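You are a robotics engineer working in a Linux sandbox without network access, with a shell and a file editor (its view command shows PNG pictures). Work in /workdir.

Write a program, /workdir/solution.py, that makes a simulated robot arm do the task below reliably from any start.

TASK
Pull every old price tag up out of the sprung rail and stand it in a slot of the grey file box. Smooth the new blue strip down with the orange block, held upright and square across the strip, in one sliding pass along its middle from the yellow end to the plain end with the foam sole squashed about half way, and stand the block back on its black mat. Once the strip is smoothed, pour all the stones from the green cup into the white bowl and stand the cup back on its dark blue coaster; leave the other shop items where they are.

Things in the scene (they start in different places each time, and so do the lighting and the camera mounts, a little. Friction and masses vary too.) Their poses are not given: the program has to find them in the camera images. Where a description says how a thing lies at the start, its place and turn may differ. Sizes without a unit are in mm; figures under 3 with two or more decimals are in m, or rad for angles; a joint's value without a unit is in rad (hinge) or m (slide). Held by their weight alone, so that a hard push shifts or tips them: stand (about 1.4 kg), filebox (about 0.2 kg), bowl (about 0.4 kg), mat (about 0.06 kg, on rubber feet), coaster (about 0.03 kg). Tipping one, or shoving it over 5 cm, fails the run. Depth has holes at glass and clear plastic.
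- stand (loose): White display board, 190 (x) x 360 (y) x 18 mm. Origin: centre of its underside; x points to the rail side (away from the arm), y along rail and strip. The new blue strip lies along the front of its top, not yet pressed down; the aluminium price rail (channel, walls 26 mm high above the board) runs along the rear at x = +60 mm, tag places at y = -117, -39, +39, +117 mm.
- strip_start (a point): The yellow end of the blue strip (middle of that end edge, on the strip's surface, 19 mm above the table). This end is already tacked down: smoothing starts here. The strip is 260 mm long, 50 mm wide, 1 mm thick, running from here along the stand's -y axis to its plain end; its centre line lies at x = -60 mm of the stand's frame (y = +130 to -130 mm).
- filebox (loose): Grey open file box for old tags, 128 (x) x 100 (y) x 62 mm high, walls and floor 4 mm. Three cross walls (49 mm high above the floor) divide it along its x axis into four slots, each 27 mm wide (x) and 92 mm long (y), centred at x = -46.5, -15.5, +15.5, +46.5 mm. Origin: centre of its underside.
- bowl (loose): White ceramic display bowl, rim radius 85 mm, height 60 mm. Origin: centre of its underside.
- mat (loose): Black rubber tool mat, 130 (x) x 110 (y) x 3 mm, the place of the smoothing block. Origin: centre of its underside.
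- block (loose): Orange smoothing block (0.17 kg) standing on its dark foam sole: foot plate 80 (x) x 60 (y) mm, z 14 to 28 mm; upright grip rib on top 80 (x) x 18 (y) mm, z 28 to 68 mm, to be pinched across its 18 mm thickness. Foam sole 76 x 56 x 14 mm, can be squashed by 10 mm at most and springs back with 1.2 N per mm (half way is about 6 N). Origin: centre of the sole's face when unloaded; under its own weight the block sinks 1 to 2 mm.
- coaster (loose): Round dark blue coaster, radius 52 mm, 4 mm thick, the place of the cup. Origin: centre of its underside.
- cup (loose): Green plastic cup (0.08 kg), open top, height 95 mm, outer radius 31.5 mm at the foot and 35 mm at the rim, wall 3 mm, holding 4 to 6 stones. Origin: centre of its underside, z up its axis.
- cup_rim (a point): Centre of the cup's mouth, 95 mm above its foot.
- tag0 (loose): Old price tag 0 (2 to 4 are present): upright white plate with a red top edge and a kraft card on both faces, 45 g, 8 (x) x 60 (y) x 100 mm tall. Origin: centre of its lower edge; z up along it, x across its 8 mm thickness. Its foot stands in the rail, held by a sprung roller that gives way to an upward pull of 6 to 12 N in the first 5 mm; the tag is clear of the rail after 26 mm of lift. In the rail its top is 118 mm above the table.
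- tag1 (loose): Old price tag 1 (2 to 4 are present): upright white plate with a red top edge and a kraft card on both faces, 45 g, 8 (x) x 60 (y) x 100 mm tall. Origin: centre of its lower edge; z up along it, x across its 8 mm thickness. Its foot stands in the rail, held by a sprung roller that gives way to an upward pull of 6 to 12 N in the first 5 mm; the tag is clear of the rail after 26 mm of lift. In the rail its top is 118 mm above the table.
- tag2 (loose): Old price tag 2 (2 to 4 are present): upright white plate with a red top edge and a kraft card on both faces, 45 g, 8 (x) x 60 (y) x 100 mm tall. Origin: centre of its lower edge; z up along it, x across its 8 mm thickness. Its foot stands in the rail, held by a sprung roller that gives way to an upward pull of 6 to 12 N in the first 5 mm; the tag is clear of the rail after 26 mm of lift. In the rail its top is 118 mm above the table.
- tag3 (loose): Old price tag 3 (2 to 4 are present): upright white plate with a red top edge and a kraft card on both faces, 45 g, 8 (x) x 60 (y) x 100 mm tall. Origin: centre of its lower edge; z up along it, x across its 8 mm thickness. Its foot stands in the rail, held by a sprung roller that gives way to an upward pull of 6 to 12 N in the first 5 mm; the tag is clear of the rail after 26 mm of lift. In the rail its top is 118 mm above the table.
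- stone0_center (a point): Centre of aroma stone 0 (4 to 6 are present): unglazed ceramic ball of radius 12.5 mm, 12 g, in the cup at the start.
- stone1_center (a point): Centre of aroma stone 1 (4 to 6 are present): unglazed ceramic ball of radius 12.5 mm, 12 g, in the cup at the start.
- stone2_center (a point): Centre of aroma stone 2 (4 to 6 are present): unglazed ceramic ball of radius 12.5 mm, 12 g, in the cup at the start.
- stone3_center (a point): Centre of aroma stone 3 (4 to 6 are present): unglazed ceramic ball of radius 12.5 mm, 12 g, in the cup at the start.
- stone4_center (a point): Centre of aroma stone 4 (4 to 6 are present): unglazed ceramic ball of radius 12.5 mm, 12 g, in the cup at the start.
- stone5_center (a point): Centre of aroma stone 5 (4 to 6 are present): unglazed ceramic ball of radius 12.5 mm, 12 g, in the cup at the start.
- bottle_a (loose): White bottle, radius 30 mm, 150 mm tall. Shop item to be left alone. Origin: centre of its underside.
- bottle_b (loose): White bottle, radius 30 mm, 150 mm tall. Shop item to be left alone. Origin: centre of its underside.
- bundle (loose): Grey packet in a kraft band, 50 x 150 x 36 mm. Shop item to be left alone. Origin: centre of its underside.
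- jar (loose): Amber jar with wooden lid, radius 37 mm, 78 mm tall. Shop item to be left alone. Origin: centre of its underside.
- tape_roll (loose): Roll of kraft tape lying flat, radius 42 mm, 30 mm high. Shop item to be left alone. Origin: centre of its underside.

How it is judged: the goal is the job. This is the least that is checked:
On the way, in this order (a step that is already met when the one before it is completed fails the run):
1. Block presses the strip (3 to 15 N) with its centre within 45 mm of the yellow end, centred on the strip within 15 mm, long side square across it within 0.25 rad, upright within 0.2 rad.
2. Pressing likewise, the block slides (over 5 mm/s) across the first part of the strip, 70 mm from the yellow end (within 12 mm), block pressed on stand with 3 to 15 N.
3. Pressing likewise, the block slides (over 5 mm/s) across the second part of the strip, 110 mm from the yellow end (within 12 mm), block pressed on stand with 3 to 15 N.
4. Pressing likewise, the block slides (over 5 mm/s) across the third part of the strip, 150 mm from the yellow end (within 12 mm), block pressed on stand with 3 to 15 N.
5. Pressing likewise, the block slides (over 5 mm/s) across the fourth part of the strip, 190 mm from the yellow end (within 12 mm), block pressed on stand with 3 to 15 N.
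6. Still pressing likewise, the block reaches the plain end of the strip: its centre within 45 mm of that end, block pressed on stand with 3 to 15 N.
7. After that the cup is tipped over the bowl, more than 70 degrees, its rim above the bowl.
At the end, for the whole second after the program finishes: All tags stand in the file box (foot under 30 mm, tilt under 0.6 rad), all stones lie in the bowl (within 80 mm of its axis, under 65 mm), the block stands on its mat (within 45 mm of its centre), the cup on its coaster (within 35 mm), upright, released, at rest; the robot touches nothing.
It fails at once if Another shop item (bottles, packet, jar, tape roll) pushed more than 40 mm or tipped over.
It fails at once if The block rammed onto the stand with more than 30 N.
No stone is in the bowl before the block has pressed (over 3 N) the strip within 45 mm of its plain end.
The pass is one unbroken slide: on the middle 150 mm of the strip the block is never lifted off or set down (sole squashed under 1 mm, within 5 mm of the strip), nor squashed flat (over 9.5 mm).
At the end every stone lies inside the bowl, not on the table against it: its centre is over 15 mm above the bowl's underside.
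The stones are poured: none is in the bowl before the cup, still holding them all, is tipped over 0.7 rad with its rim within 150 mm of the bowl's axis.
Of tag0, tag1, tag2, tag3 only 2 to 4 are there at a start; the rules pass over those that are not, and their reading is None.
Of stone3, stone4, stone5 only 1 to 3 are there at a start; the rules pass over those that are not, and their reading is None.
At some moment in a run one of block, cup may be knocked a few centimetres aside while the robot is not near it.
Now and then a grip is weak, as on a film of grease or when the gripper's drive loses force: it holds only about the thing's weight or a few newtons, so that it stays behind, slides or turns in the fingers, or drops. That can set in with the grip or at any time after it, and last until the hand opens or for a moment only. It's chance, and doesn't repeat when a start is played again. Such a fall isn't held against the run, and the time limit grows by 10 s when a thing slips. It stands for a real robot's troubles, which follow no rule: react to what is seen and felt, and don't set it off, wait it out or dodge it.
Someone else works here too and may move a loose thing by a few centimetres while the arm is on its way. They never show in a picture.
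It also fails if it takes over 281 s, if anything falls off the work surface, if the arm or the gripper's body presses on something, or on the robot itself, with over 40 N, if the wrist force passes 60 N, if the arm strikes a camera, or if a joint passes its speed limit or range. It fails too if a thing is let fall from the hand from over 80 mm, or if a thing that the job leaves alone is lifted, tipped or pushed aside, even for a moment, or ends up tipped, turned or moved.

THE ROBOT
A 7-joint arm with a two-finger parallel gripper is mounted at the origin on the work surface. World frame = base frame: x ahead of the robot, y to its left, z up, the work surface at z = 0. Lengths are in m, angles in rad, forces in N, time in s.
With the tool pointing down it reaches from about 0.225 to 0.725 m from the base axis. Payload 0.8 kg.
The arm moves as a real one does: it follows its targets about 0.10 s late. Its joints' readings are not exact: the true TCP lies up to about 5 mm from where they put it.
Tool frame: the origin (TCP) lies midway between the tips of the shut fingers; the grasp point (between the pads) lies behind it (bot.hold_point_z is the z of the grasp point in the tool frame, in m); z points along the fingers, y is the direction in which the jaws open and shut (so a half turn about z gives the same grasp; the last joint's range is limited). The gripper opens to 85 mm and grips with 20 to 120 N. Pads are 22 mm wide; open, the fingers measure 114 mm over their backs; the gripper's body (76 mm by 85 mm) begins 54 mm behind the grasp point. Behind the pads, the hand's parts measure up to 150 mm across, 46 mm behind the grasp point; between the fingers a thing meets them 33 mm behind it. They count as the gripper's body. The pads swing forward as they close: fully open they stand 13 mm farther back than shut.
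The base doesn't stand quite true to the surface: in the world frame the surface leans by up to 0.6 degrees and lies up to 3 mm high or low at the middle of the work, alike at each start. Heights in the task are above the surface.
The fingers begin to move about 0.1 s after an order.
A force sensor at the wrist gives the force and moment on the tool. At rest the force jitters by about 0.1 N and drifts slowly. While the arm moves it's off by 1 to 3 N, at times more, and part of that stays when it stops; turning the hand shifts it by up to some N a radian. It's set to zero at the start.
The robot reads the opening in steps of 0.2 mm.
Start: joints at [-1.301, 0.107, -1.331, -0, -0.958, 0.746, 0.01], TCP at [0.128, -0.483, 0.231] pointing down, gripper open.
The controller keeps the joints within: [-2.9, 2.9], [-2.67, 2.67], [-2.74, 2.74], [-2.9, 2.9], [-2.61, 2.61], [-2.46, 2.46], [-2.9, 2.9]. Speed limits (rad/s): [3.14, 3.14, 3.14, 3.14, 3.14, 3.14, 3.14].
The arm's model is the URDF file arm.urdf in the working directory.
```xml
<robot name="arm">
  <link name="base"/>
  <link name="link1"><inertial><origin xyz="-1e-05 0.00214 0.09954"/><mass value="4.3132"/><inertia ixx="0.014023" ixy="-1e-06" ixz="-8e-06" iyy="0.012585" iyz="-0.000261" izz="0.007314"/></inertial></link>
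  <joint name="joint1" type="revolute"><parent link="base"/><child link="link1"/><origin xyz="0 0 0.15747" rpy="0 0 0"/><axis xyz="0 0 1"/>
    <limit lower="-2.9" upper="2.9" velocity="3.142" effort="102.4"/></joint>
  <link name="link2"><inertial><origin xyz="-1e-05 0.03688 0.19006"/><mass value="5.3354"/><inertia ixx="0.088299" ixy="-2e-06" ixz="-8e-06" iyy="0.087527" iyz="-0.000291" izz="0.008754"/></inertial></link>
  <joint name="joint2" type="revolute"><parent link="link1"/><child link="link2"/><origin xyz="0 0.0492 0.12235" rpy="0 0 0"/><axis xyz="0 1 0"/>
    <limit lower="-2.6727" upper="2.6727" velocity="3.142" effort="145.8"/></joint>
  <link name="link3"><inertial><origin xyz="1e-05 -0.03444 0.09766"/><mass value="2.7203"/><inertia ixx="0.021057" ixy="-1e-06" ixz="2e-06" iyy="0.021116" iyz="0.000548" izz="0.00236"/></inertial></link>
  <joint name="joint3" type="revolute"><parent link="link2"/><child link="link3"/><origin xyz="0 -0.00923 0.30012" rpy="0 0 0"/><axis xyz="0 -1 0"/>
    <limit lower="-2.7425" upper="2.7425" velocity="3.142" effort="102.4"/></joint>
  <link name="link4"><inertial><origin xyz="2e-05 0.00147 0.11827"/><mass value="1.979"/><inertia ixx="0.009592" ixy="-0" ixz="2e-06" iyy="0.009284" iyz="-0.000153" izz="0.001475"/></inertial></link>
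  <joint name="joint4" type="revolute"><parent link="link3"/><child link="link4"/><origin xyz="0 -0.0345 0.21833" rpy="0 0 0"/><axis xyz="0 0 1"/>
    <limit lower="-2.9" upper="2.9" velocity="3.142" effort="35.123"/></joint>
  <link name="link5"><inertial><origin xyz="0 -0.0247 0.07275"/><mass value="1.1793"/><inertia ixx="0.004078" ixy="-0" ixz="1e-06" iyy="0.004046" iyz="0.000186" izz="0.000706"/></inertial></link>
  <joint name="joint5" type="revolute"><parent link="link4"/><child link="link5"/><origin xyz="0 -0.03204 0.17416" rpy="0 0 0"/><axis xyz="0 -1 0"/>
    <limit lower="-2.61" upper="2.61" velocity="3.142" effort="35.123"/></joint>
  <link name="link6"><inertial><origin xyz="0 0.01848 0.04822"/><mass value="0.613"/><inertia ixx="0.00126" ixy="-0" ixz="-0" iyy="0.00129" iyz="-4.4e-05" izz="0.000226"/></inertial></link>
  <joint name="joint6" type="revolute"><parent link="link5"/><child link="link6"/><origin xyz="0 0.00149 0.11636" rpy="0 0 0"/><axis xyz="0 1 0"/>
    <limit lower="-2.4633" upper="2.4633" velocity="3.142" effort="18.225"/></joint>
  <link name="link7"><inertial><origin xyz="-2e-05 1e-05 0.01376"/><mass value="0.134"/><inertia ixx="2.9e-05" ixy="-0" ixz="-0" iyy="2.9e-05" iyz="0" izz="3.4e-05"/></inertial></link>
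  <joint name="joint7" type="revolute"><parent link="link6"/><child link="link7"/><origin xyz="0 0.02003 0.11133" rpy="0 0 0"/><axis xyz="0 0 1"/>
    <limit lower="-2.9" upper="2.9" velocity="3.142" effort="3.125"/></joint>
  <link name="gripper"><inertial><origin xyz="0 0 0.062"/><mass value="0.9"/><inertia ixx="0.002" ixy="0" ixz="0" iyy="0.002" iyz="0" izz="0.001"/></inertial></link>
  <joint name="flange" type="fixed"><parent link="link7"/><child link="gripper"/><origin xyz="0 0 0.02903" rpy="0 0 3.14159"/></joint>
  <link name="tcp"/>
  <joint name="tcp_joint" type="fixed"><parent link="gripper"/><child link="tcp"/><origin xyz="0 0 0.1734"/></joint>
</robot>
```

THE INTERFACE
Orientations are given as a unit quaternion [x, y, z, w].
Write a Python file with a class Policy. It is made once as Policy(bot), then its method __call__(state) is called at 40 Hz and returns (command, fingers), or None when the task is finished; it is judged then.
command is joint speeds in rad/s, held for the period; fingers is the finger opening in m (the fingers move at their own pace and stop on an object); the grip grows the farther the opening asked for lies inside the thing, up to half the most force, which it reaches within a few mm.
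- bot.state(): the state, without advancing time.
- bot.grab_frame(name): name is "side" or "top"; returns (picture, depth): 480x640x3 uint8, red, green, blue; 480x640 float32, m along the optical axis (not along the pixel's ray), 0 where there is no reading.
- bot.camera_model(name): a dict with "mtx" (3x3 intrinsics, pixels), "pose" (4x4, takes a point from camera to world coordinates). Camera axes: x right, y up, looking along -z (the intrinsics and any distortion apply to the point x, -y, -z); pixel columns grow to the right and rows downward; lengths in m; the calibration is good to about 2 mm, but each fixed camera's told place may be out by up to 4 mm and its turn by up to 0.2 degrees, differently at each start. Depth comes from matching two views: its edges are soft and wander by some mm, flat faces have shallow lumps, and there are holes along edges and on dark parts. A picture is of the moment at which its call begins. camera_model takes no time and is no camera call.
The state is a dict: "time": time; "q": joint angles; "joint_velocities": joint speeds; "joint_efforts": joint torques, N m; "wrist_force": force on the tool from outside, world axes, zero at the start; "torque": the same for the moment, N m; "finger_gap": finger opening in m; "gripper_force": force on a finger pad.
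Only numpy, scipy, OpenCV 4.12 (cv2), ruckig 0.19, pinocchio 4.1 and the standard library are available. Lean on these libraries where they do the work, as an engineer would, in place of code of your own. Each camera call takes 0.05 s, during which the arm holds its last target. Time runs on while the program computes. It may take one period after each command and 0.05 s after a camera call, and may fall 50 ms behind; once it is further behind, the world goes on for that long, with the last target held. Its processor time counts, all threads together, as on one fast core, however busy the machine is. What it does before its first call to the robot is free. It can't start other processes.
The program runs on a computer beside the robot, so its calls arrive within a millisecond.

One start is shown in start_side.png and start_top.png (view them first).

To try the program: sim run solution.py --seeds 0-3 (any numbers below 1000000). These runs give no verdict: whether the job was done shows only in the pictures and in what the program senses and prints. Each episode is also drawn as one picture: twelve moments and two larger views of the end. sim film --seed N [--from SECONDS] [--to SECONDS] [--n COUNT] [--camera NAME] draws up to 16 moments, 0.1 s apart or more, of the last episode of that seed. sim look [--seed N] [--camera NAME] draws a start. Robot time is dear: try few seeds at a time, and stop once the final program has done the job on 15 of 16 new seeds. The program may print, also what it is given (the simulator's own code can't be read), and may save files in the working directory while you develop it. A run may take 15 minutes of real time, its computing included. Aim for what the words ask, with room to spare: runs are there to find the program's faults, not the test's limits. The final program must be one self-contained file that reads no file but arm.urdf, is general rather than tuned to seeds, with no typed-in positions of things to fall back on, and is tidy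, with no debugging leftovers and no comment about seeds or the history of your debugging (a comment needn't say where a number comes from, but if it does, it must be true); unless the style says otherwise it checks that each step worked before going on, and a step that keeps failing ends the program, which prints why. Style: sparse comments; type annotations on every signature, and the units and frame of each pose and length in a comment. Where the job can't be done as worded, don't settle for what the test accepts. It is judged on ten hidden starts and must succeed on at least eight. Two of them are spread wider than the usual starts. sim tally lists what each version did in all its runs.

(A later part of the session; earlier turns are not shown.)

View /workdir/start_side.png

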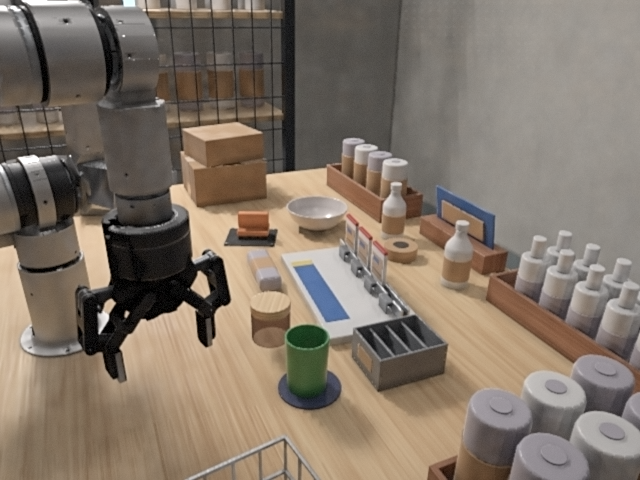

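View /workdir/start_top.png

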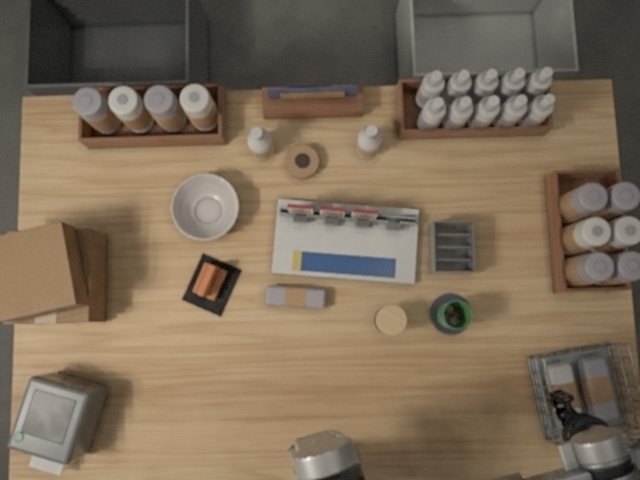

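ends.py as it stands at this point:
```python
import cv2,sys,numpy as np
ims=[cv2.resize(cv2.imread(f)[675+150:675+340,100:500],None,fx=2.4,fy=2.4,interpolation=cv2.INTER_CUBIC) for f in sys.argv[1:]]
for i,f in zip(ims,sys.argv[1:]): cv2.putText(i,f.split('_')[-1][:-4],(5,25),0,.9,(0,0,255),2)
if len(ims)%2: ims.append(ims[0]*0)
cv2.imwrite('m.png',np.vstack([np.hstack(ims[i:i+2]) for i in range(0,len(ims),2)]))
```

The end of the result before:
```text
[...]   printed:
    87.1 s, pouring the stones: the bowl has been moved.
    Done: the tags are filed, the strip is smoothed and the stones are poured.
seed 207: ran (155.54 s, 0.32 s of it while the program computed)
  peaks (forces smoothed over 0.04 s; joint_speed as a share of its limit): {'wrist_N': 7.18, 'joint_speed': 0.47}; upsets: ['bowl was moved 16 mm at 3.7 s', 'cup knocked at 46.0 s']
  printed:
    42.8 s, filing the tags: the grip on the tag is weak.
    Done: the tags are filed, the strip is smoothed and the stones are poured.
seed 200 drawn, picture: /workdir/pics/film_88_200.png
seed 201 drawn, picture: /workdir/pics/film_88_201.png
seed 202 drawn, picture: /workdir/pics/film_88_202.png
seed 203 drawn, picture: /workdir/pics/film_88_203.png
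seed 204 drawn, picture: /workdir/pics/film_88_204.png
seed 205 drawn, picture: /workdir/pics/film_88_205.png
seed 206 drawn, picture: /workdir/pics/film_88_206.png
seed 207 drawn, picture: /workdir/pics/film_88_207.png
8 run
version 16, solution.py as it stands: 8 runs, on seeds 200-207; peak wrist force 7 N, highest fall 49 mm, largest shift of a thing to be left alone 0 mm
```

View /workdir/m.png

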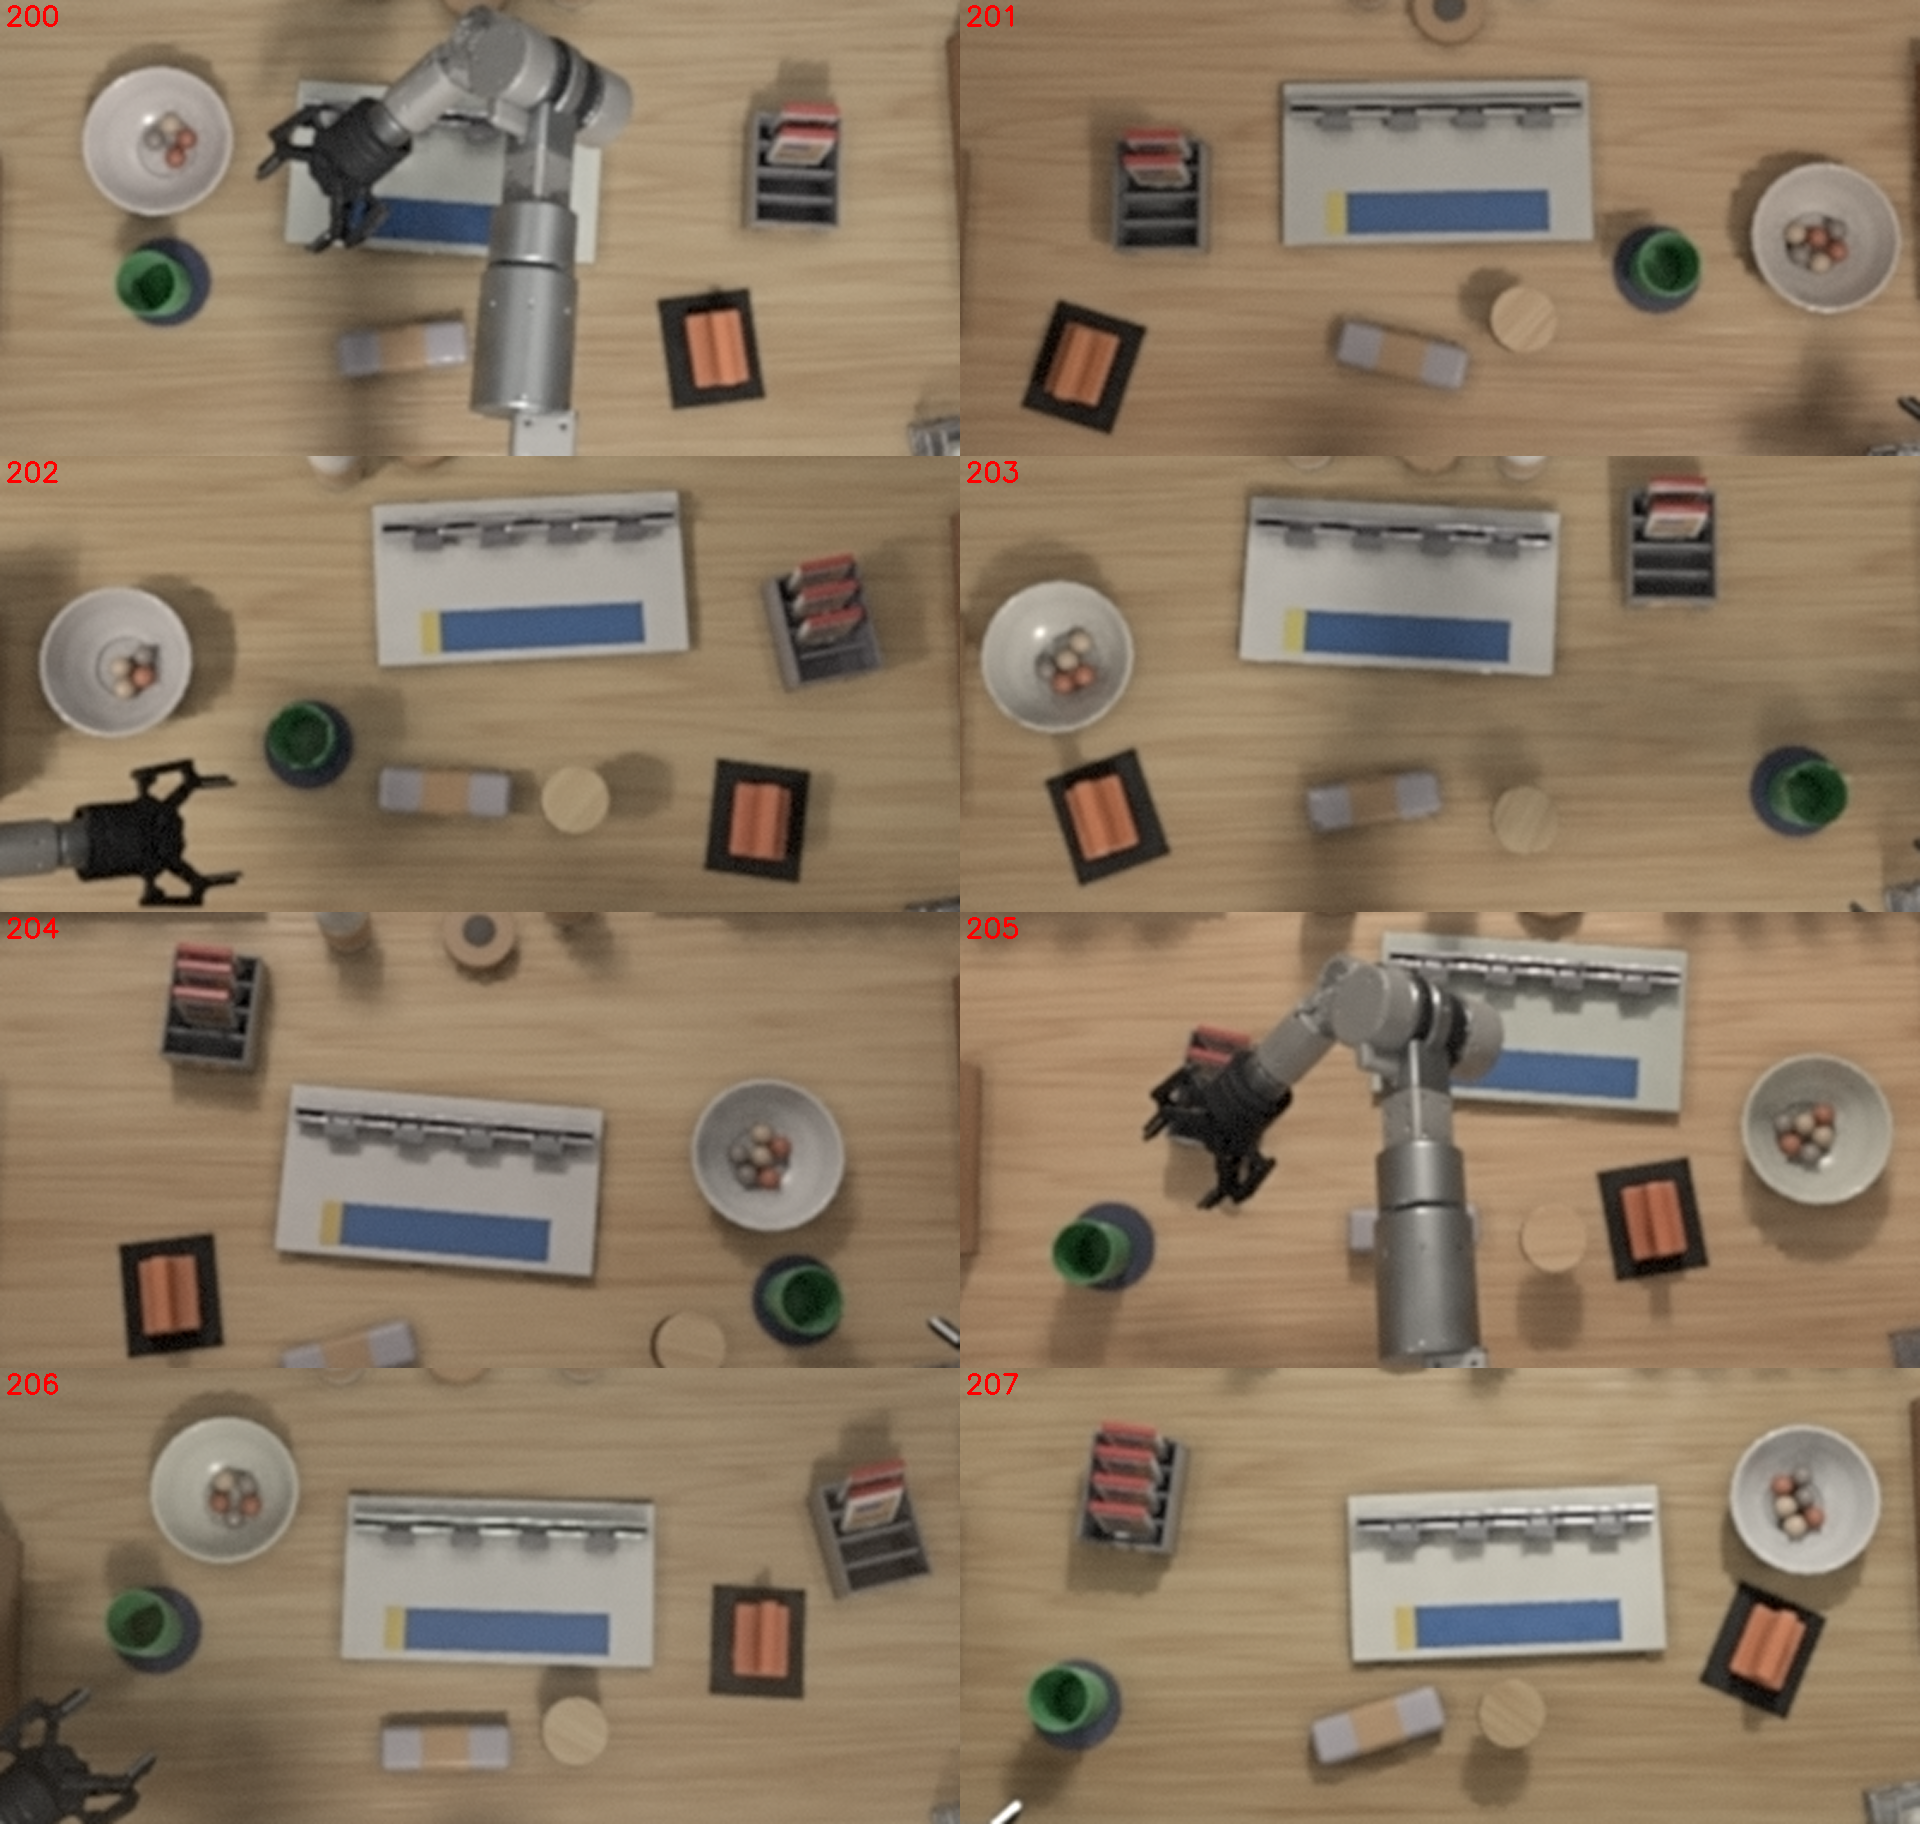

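```bash
cd /workdir && sim run solution.py --seeds 208-215; sim tally | tail -1; python3 ends.py $(ls pics/film_*_2{08,09,10,11,12,13,14,15}.png); python3 - <<'E'
import cv2,glob,numpy as np,os
T=[]
for s in range(200,216):
    f=max(glob.glob(f'pics/film_*_{s}.png'),key=os.path.getmtime);im=cv2.imread(f)[675+100:675+400,690:1170].copy()
    cv2.putText(im,str(s),(5,25),0,.9,(0,0,255),2);T.append(im)
cv2.imwrite('m2.png',np.vstack([np.hstack(T[i:i+4]) for i in range(0,16,4)]))
E
cmp solution.py v_final2.py && echo same
```

View /workdir/m.png

View /workdir/m2.png

```text
seed 208: ran (112.8 s, 0.2 s of it while the program computed)
  peaks (forces smoothed over 0.04 s; joint_speed as a share of its limit): {'wrist_N': 7.05, 'joint_speed': 0.39}; upsets: ['block knocked at 31.3 s']
  printed:
    Done: the tags are filed, the strip is smoothed and the stones are poured.
seed 209: ran (107.15 s, 0.12 s of it while the program computed)
  peaks (forces smoothed over 0.04 s; joint_speed as a share of its limit): {'wrist_N': 6.44, 'joint_speed': 0.36}
  printed:
    9.6 s, filing the tags: the grip on the tag weakened.
    46.4 s, filing the tags: the tag does not go down into its slot.
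    58.2 s, filing the tags: the tag does not go down into its slot.
    70.2 s, filing the tags: the tag does not go down into its slot.
    82.1 s, filing the tags: the tag does not go down into its slot.
    94.0 s, filing the tags: the tag does not go down into its slot.
    105.8 s, filing the tags: the tag does not go down into its slot.
    Stopped: filing the tags went wrong 6 times running, for the reasons above.
seed 210: ran (115.17 s, 0.29 s of it while the program computed)
  peaks (forces smoothed over 0.04 s; joint_speed as a share of its limit): {'wrist_N': 6.82, 'joint_speed': 0.39}; upsets: ['block knocked at 42.3 s', 'bowl was moved 23 mm at 47.0 s']
  printed:
    Done: the tags are filed, the strip is smoothed and the stones are poured.
seed 211: ran (127.69 s, 0.34 s of it while the program computed)
  peaks (forces smoothed over 0.04 s; joint_speed as a share of its limit): {'wrist_N': 7.46, 'joint_speed': 0.39}; upsets: ['cup knocked at 28.1 s', 'bowl was moved 22 mm at 94.5 s']
  printed:
    Done: the tags are filed, the strip is smoothed and the stones are poured.
seed 212: ran (153.82 s, 0.27 s of it while the program computed)
  peaks (forces smoothed over 0.04 s; joint_speed as a share of its limit): {'wrist_N': 7.1, 'joint_speed': 0.33}
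  printed:
    28.4 s, filing the tags: the grip on the tag is weak.
    Done: the tags are filed, the strip is smoothed and the stones are poured.
seed 213: ran (114.79 s, 0.24 s of it while the program computed)
  peaks (forces smoothed over 0.04 s; joint_speed as a share of its limit): {'wrist_N': 7.45, 'joint_speed': 0.48}
  printed:
    Done: the tags are filed, the strip is smoothed and the stones are poured.
seed 214: ran (134.13 s, 0.26 s of it while the program computed)
  peaks (forces smoothed over 0.04 s; joint_speed as a share of its limit): {'wrist_N': 6.91, 'joint_speed': 0.4}; upsets: ['bowl was moved 24 mm at 3.5 s', 'cup knocked at 21.9 s']
  printed:
    Done: the tags are filed, the strip is smoothed and the stones are poured.
seed 215: ran (139.68 s, 0.28 s of it while the program computed)
  peaks (forces smoothed over 0.04 s; joint_speed as a share of its limit): {'wrist_N': 6.76, 'joint_speed': 0.38}; upsets: ['block knocked at 55.4 s', 'bowl was moved 25 mm at 61.9 s']
  printed:
    103.2 s, pouring the stones: the cup slipped as it was lifted.
    Done: the tags are filed, the strip is smoothed and the stones are poured.
seed 208 drawn, picture: /workdir/pics/film_96_208.png
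seed 209 drawn, picture: /workdir/pics/film_96_209.png
seed 210 drawn, picture: /workdir/pics/film_96_210.png
seed 211 drawn, picture: /workdir/pics/film_96_211.png
seed 212 drawn, picture: /workdir/pics/film_96_212.png
seed 213 drawn, picture: /workdir/pics/film_96_213.png
seed 214 drawn, picture: /workdir/pics/film_96_214.png
seed 215 drawn, picture: /workdir/pics/film_96_215.png
8 run
version 16, solution.py as it stands: 16 runs, on seeds 200-215; peak wrist force 8 N, highest fall 58 mm, largest shift of a thing to be left alone 0 mm
same
```

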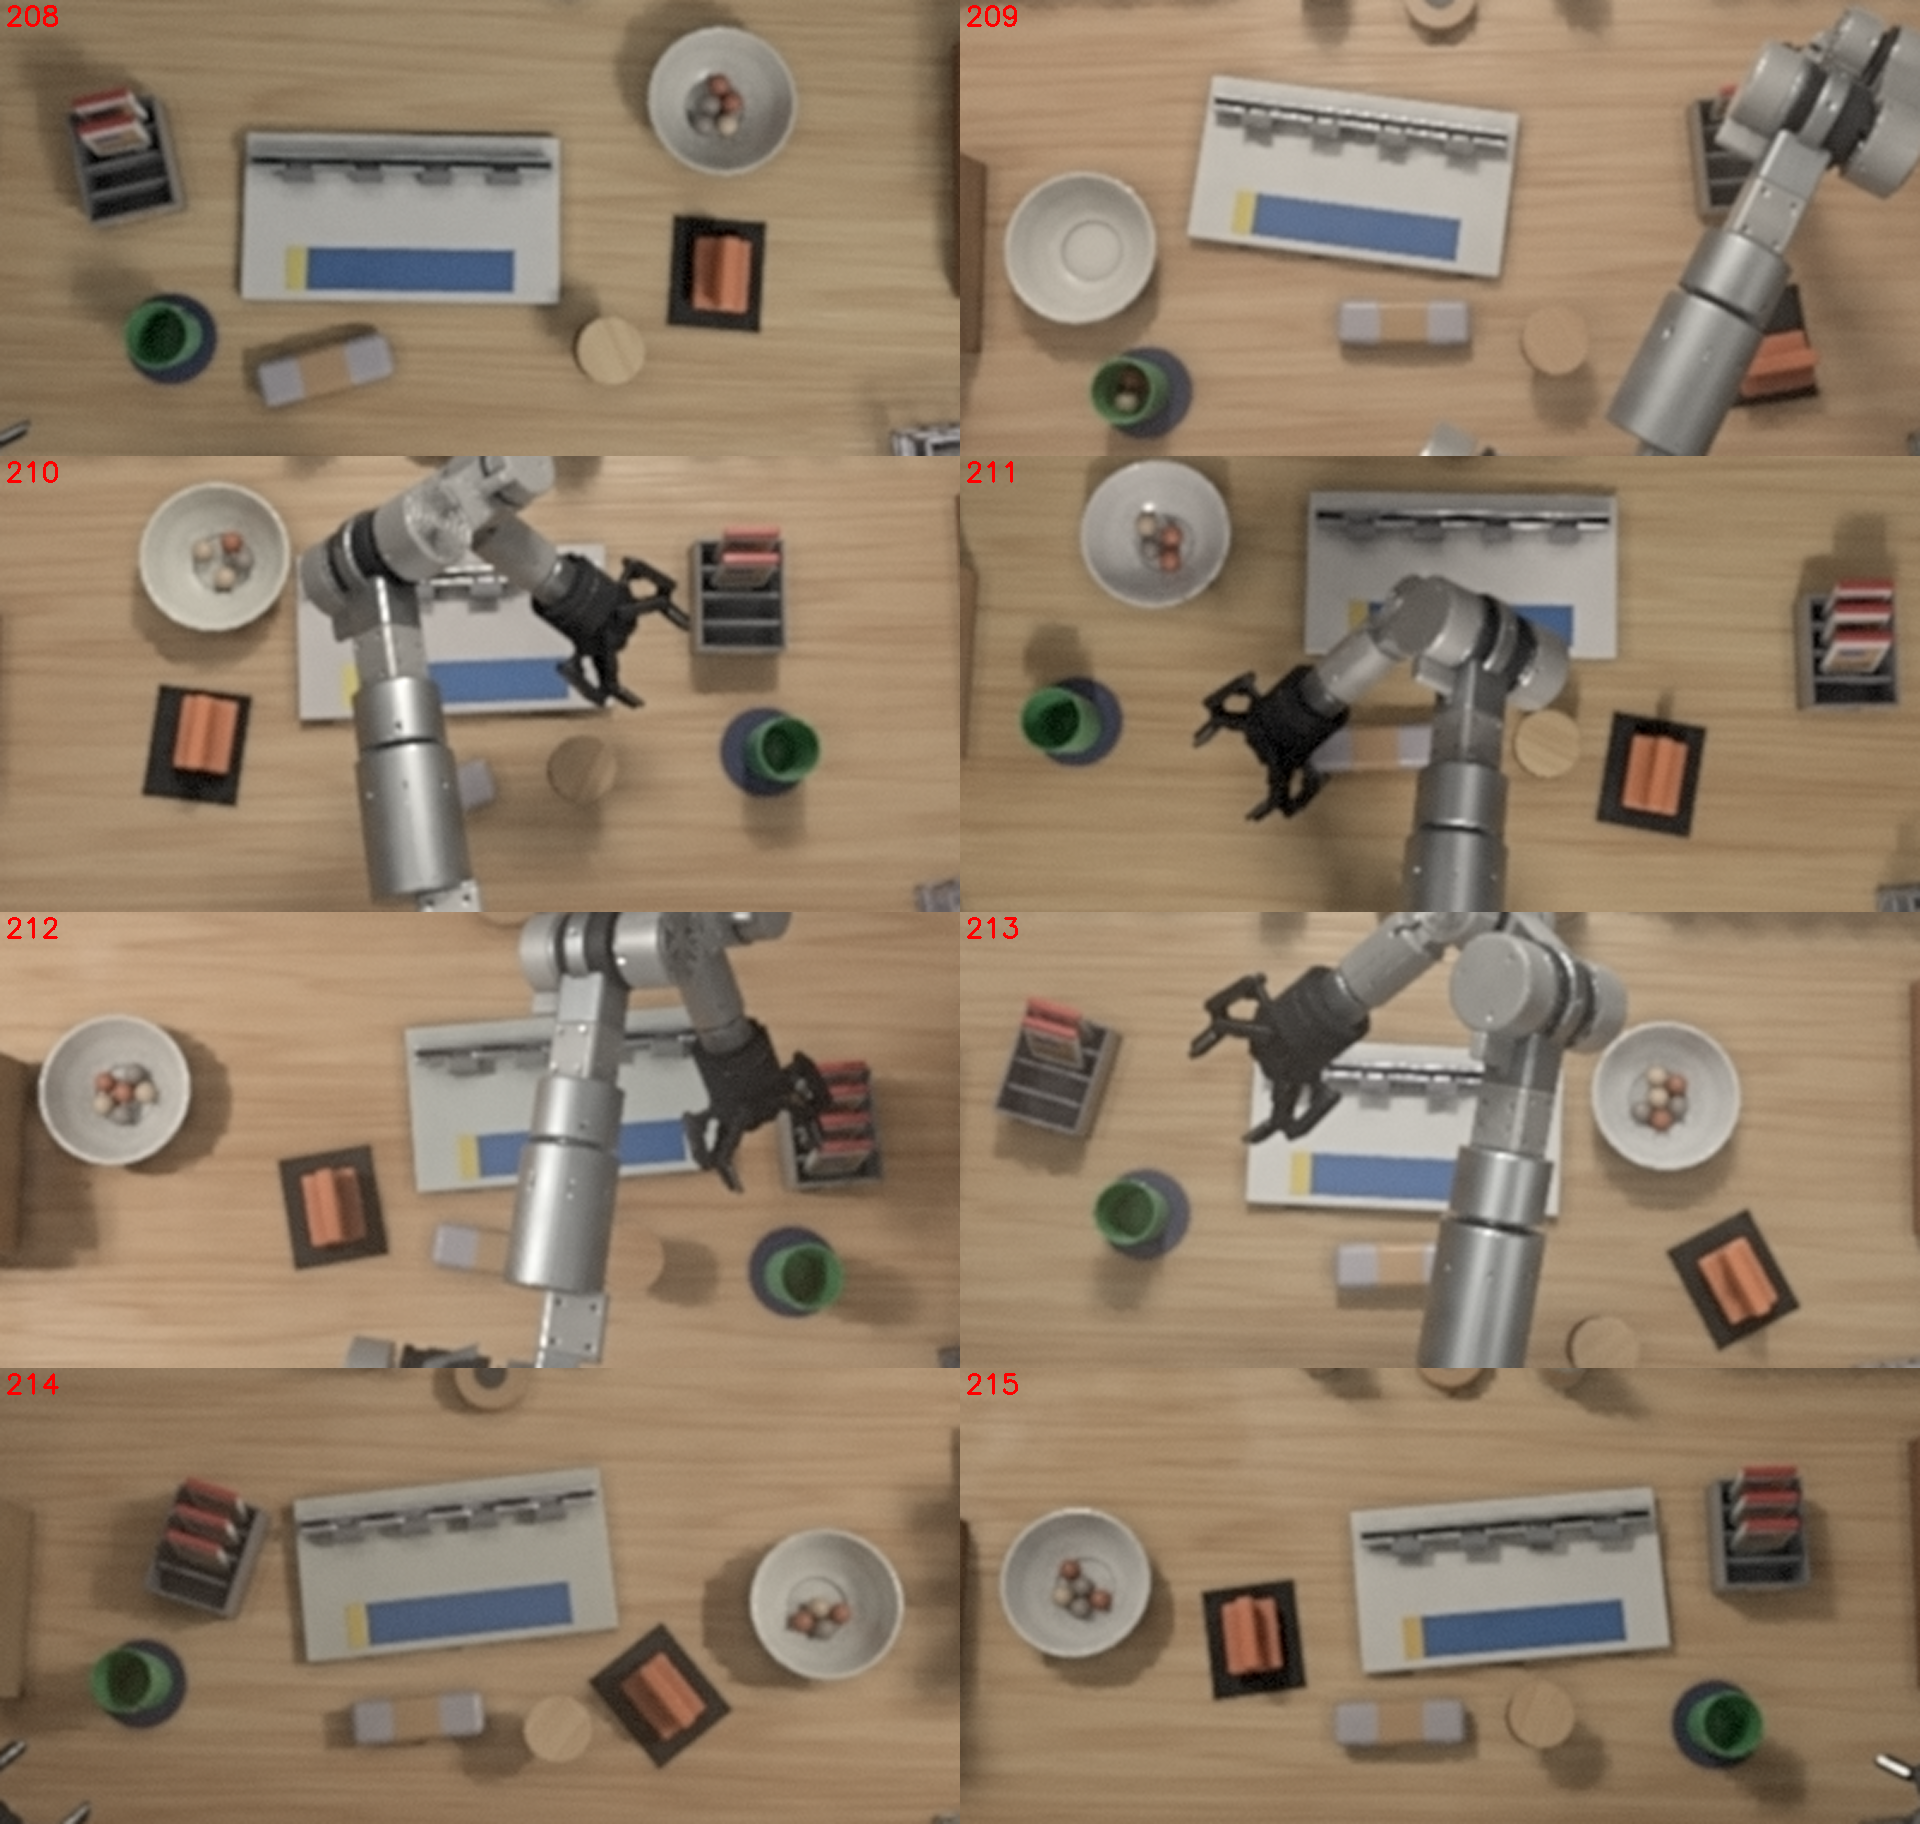

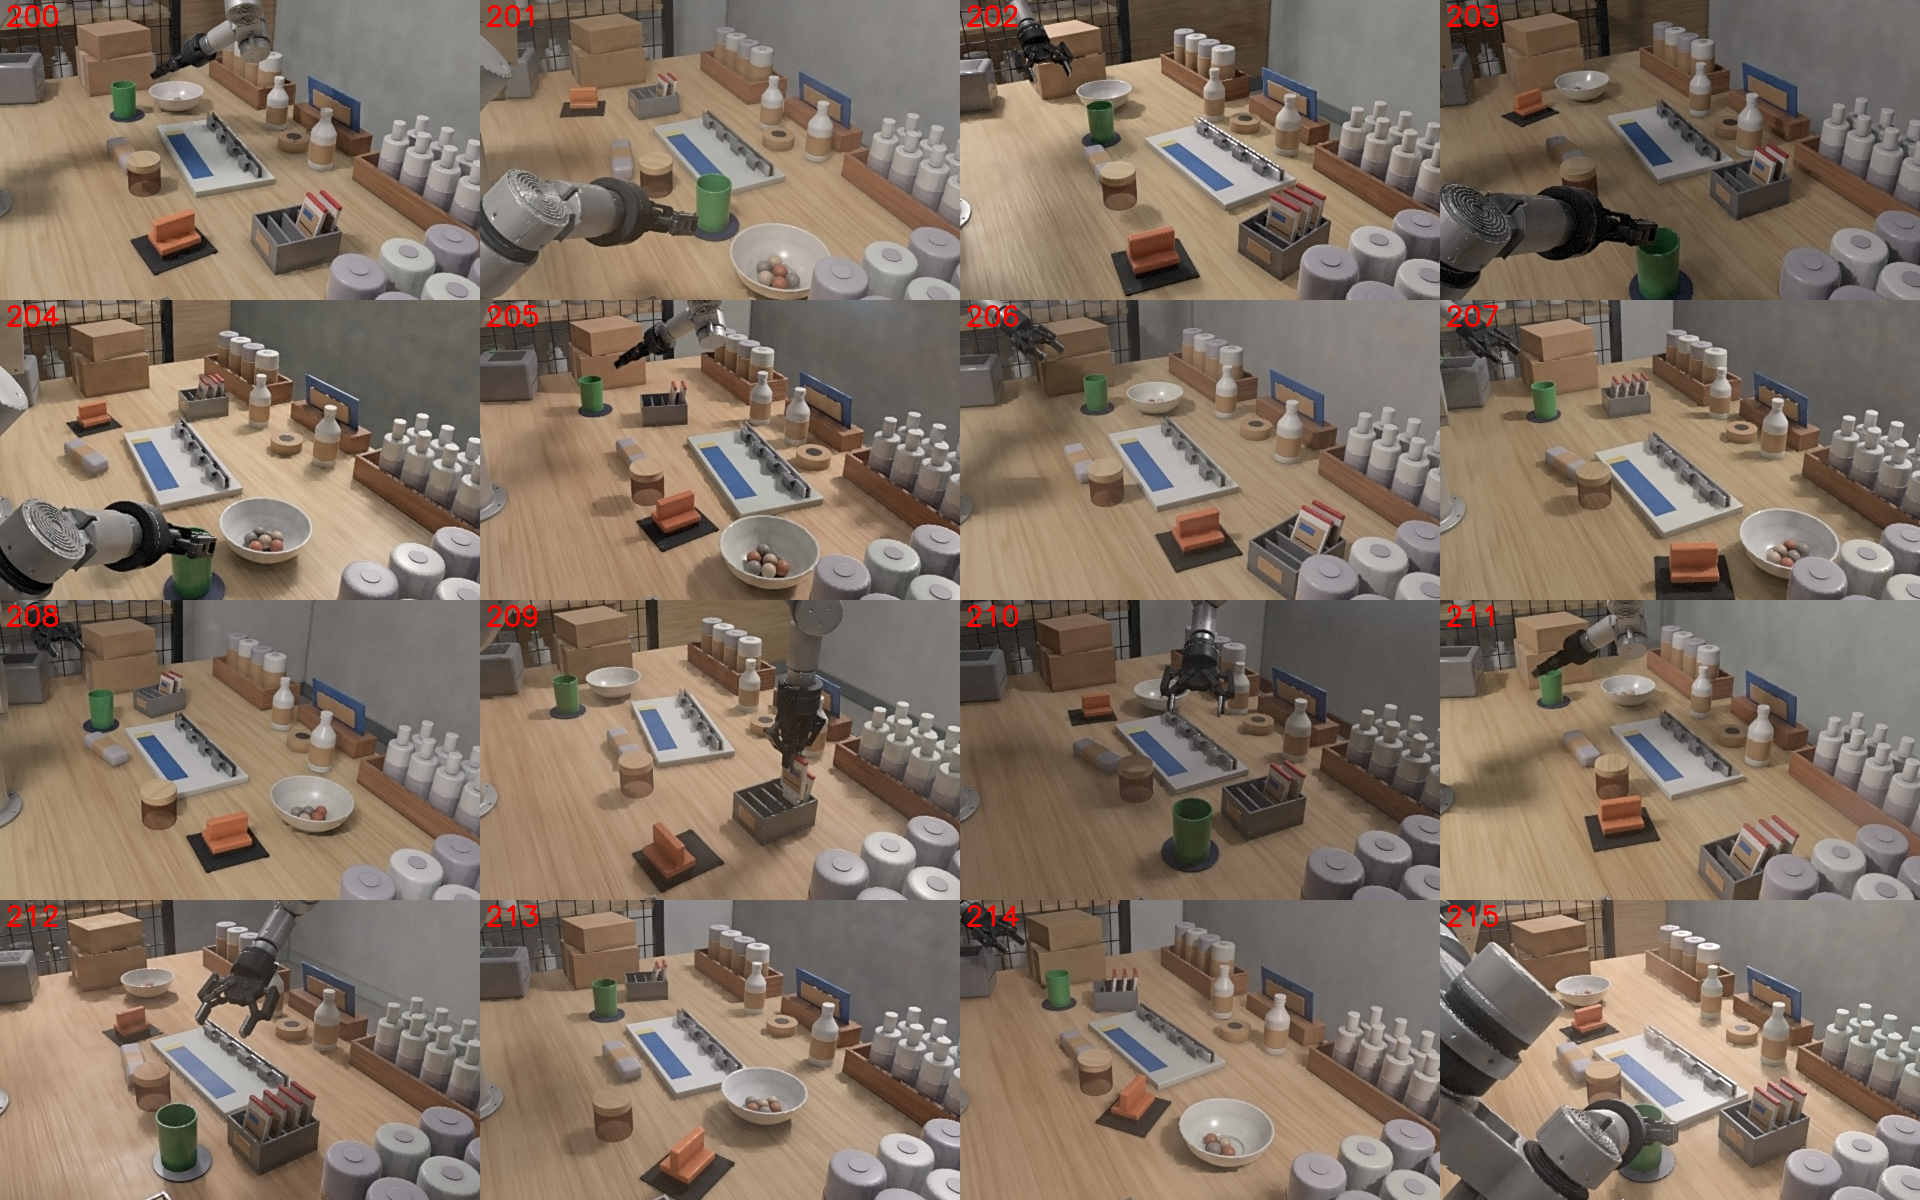

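```bash
cd /workdir && sim film --seed 209 --from 19 --to 46 --n 16 && f=$(ls -t pics/part_*_209.png | head -1) && python3 - "$f" <<'E'
import cv2,sys,numpy as np
im=cv2.imread(sys.argv[1]);T=[]
for r in range(4):
    for c in range(4):
        t=im[r*225:(r+1)*225,c*300:(c+1)*300];z=cv2.resize(t[70:180,130:250],None,fx=4,fy=4,interpolation=cv2.INTER_CUBIC);z[:14,:70]=t[:14,:70];T.append(z)
cv2.imwrite('m.png',np.vstack([np.hstack(T[i:i+4]) for i in range(0,16,4)]))
im=cv2.imread('pics/film_96_209.png');cv2.imwrite('m2.png',cv2.resize(im[675+200:675+370,900:1080],None,fx=5,fy=5,interpolation=cv2.INTER_CUBIC))
E
```

View /workdir/m.png

View /workdir/m2.png

```text
picture: /workdir/pics/part_4_209.png
```

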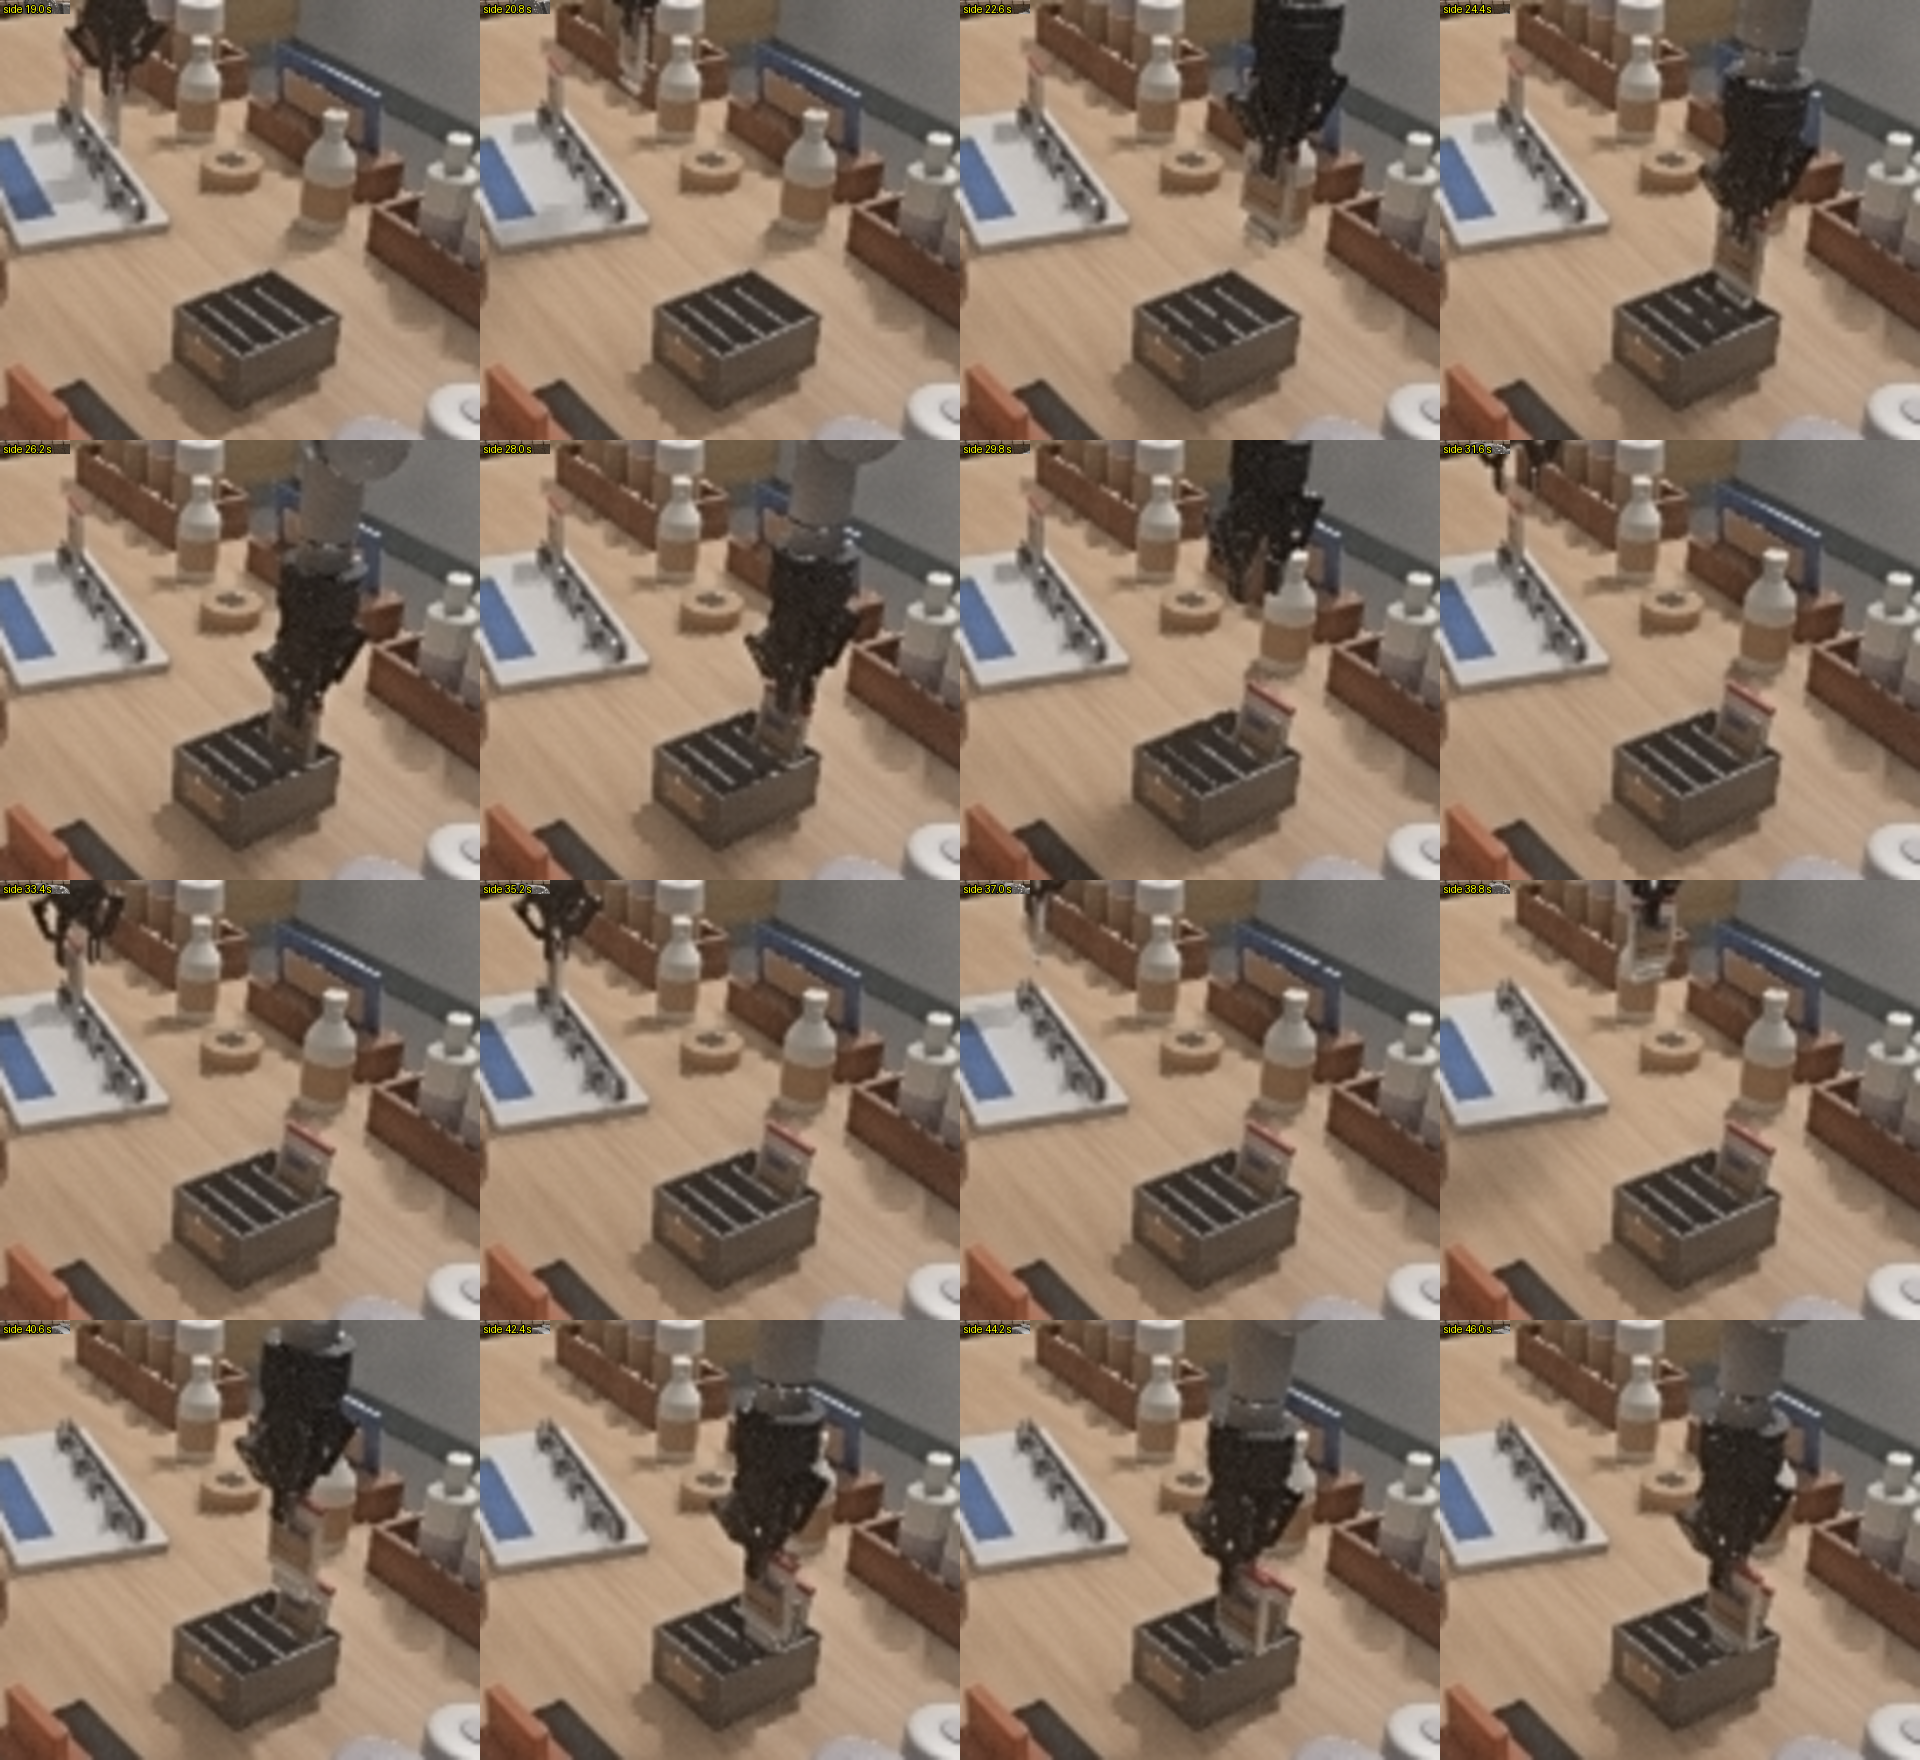

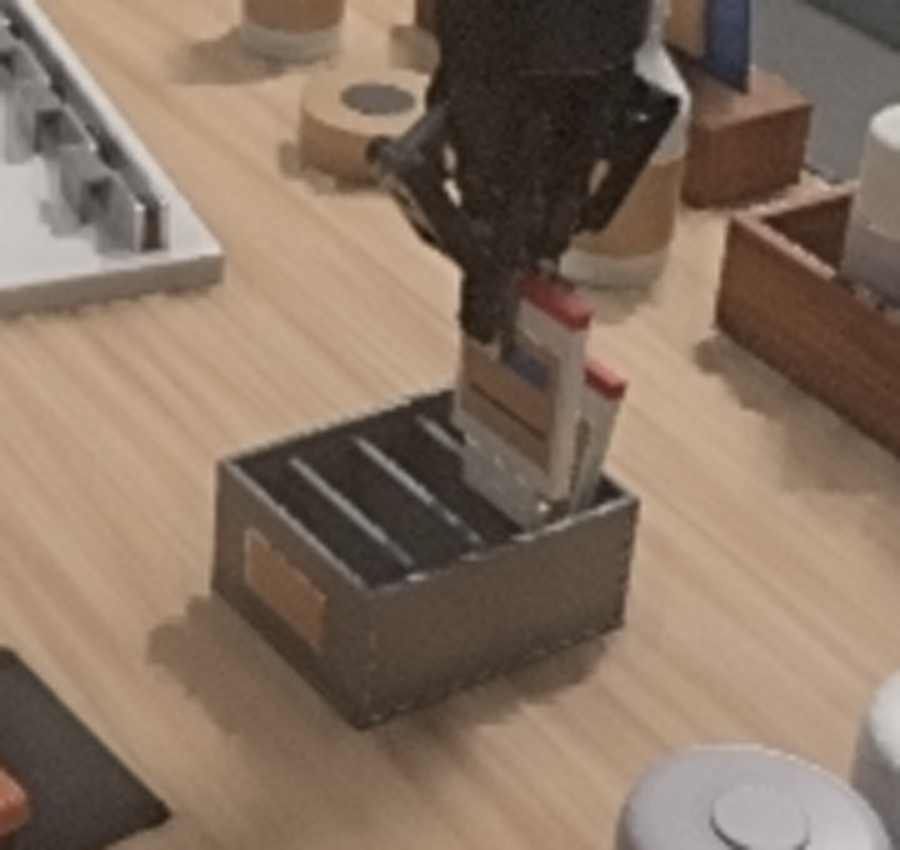

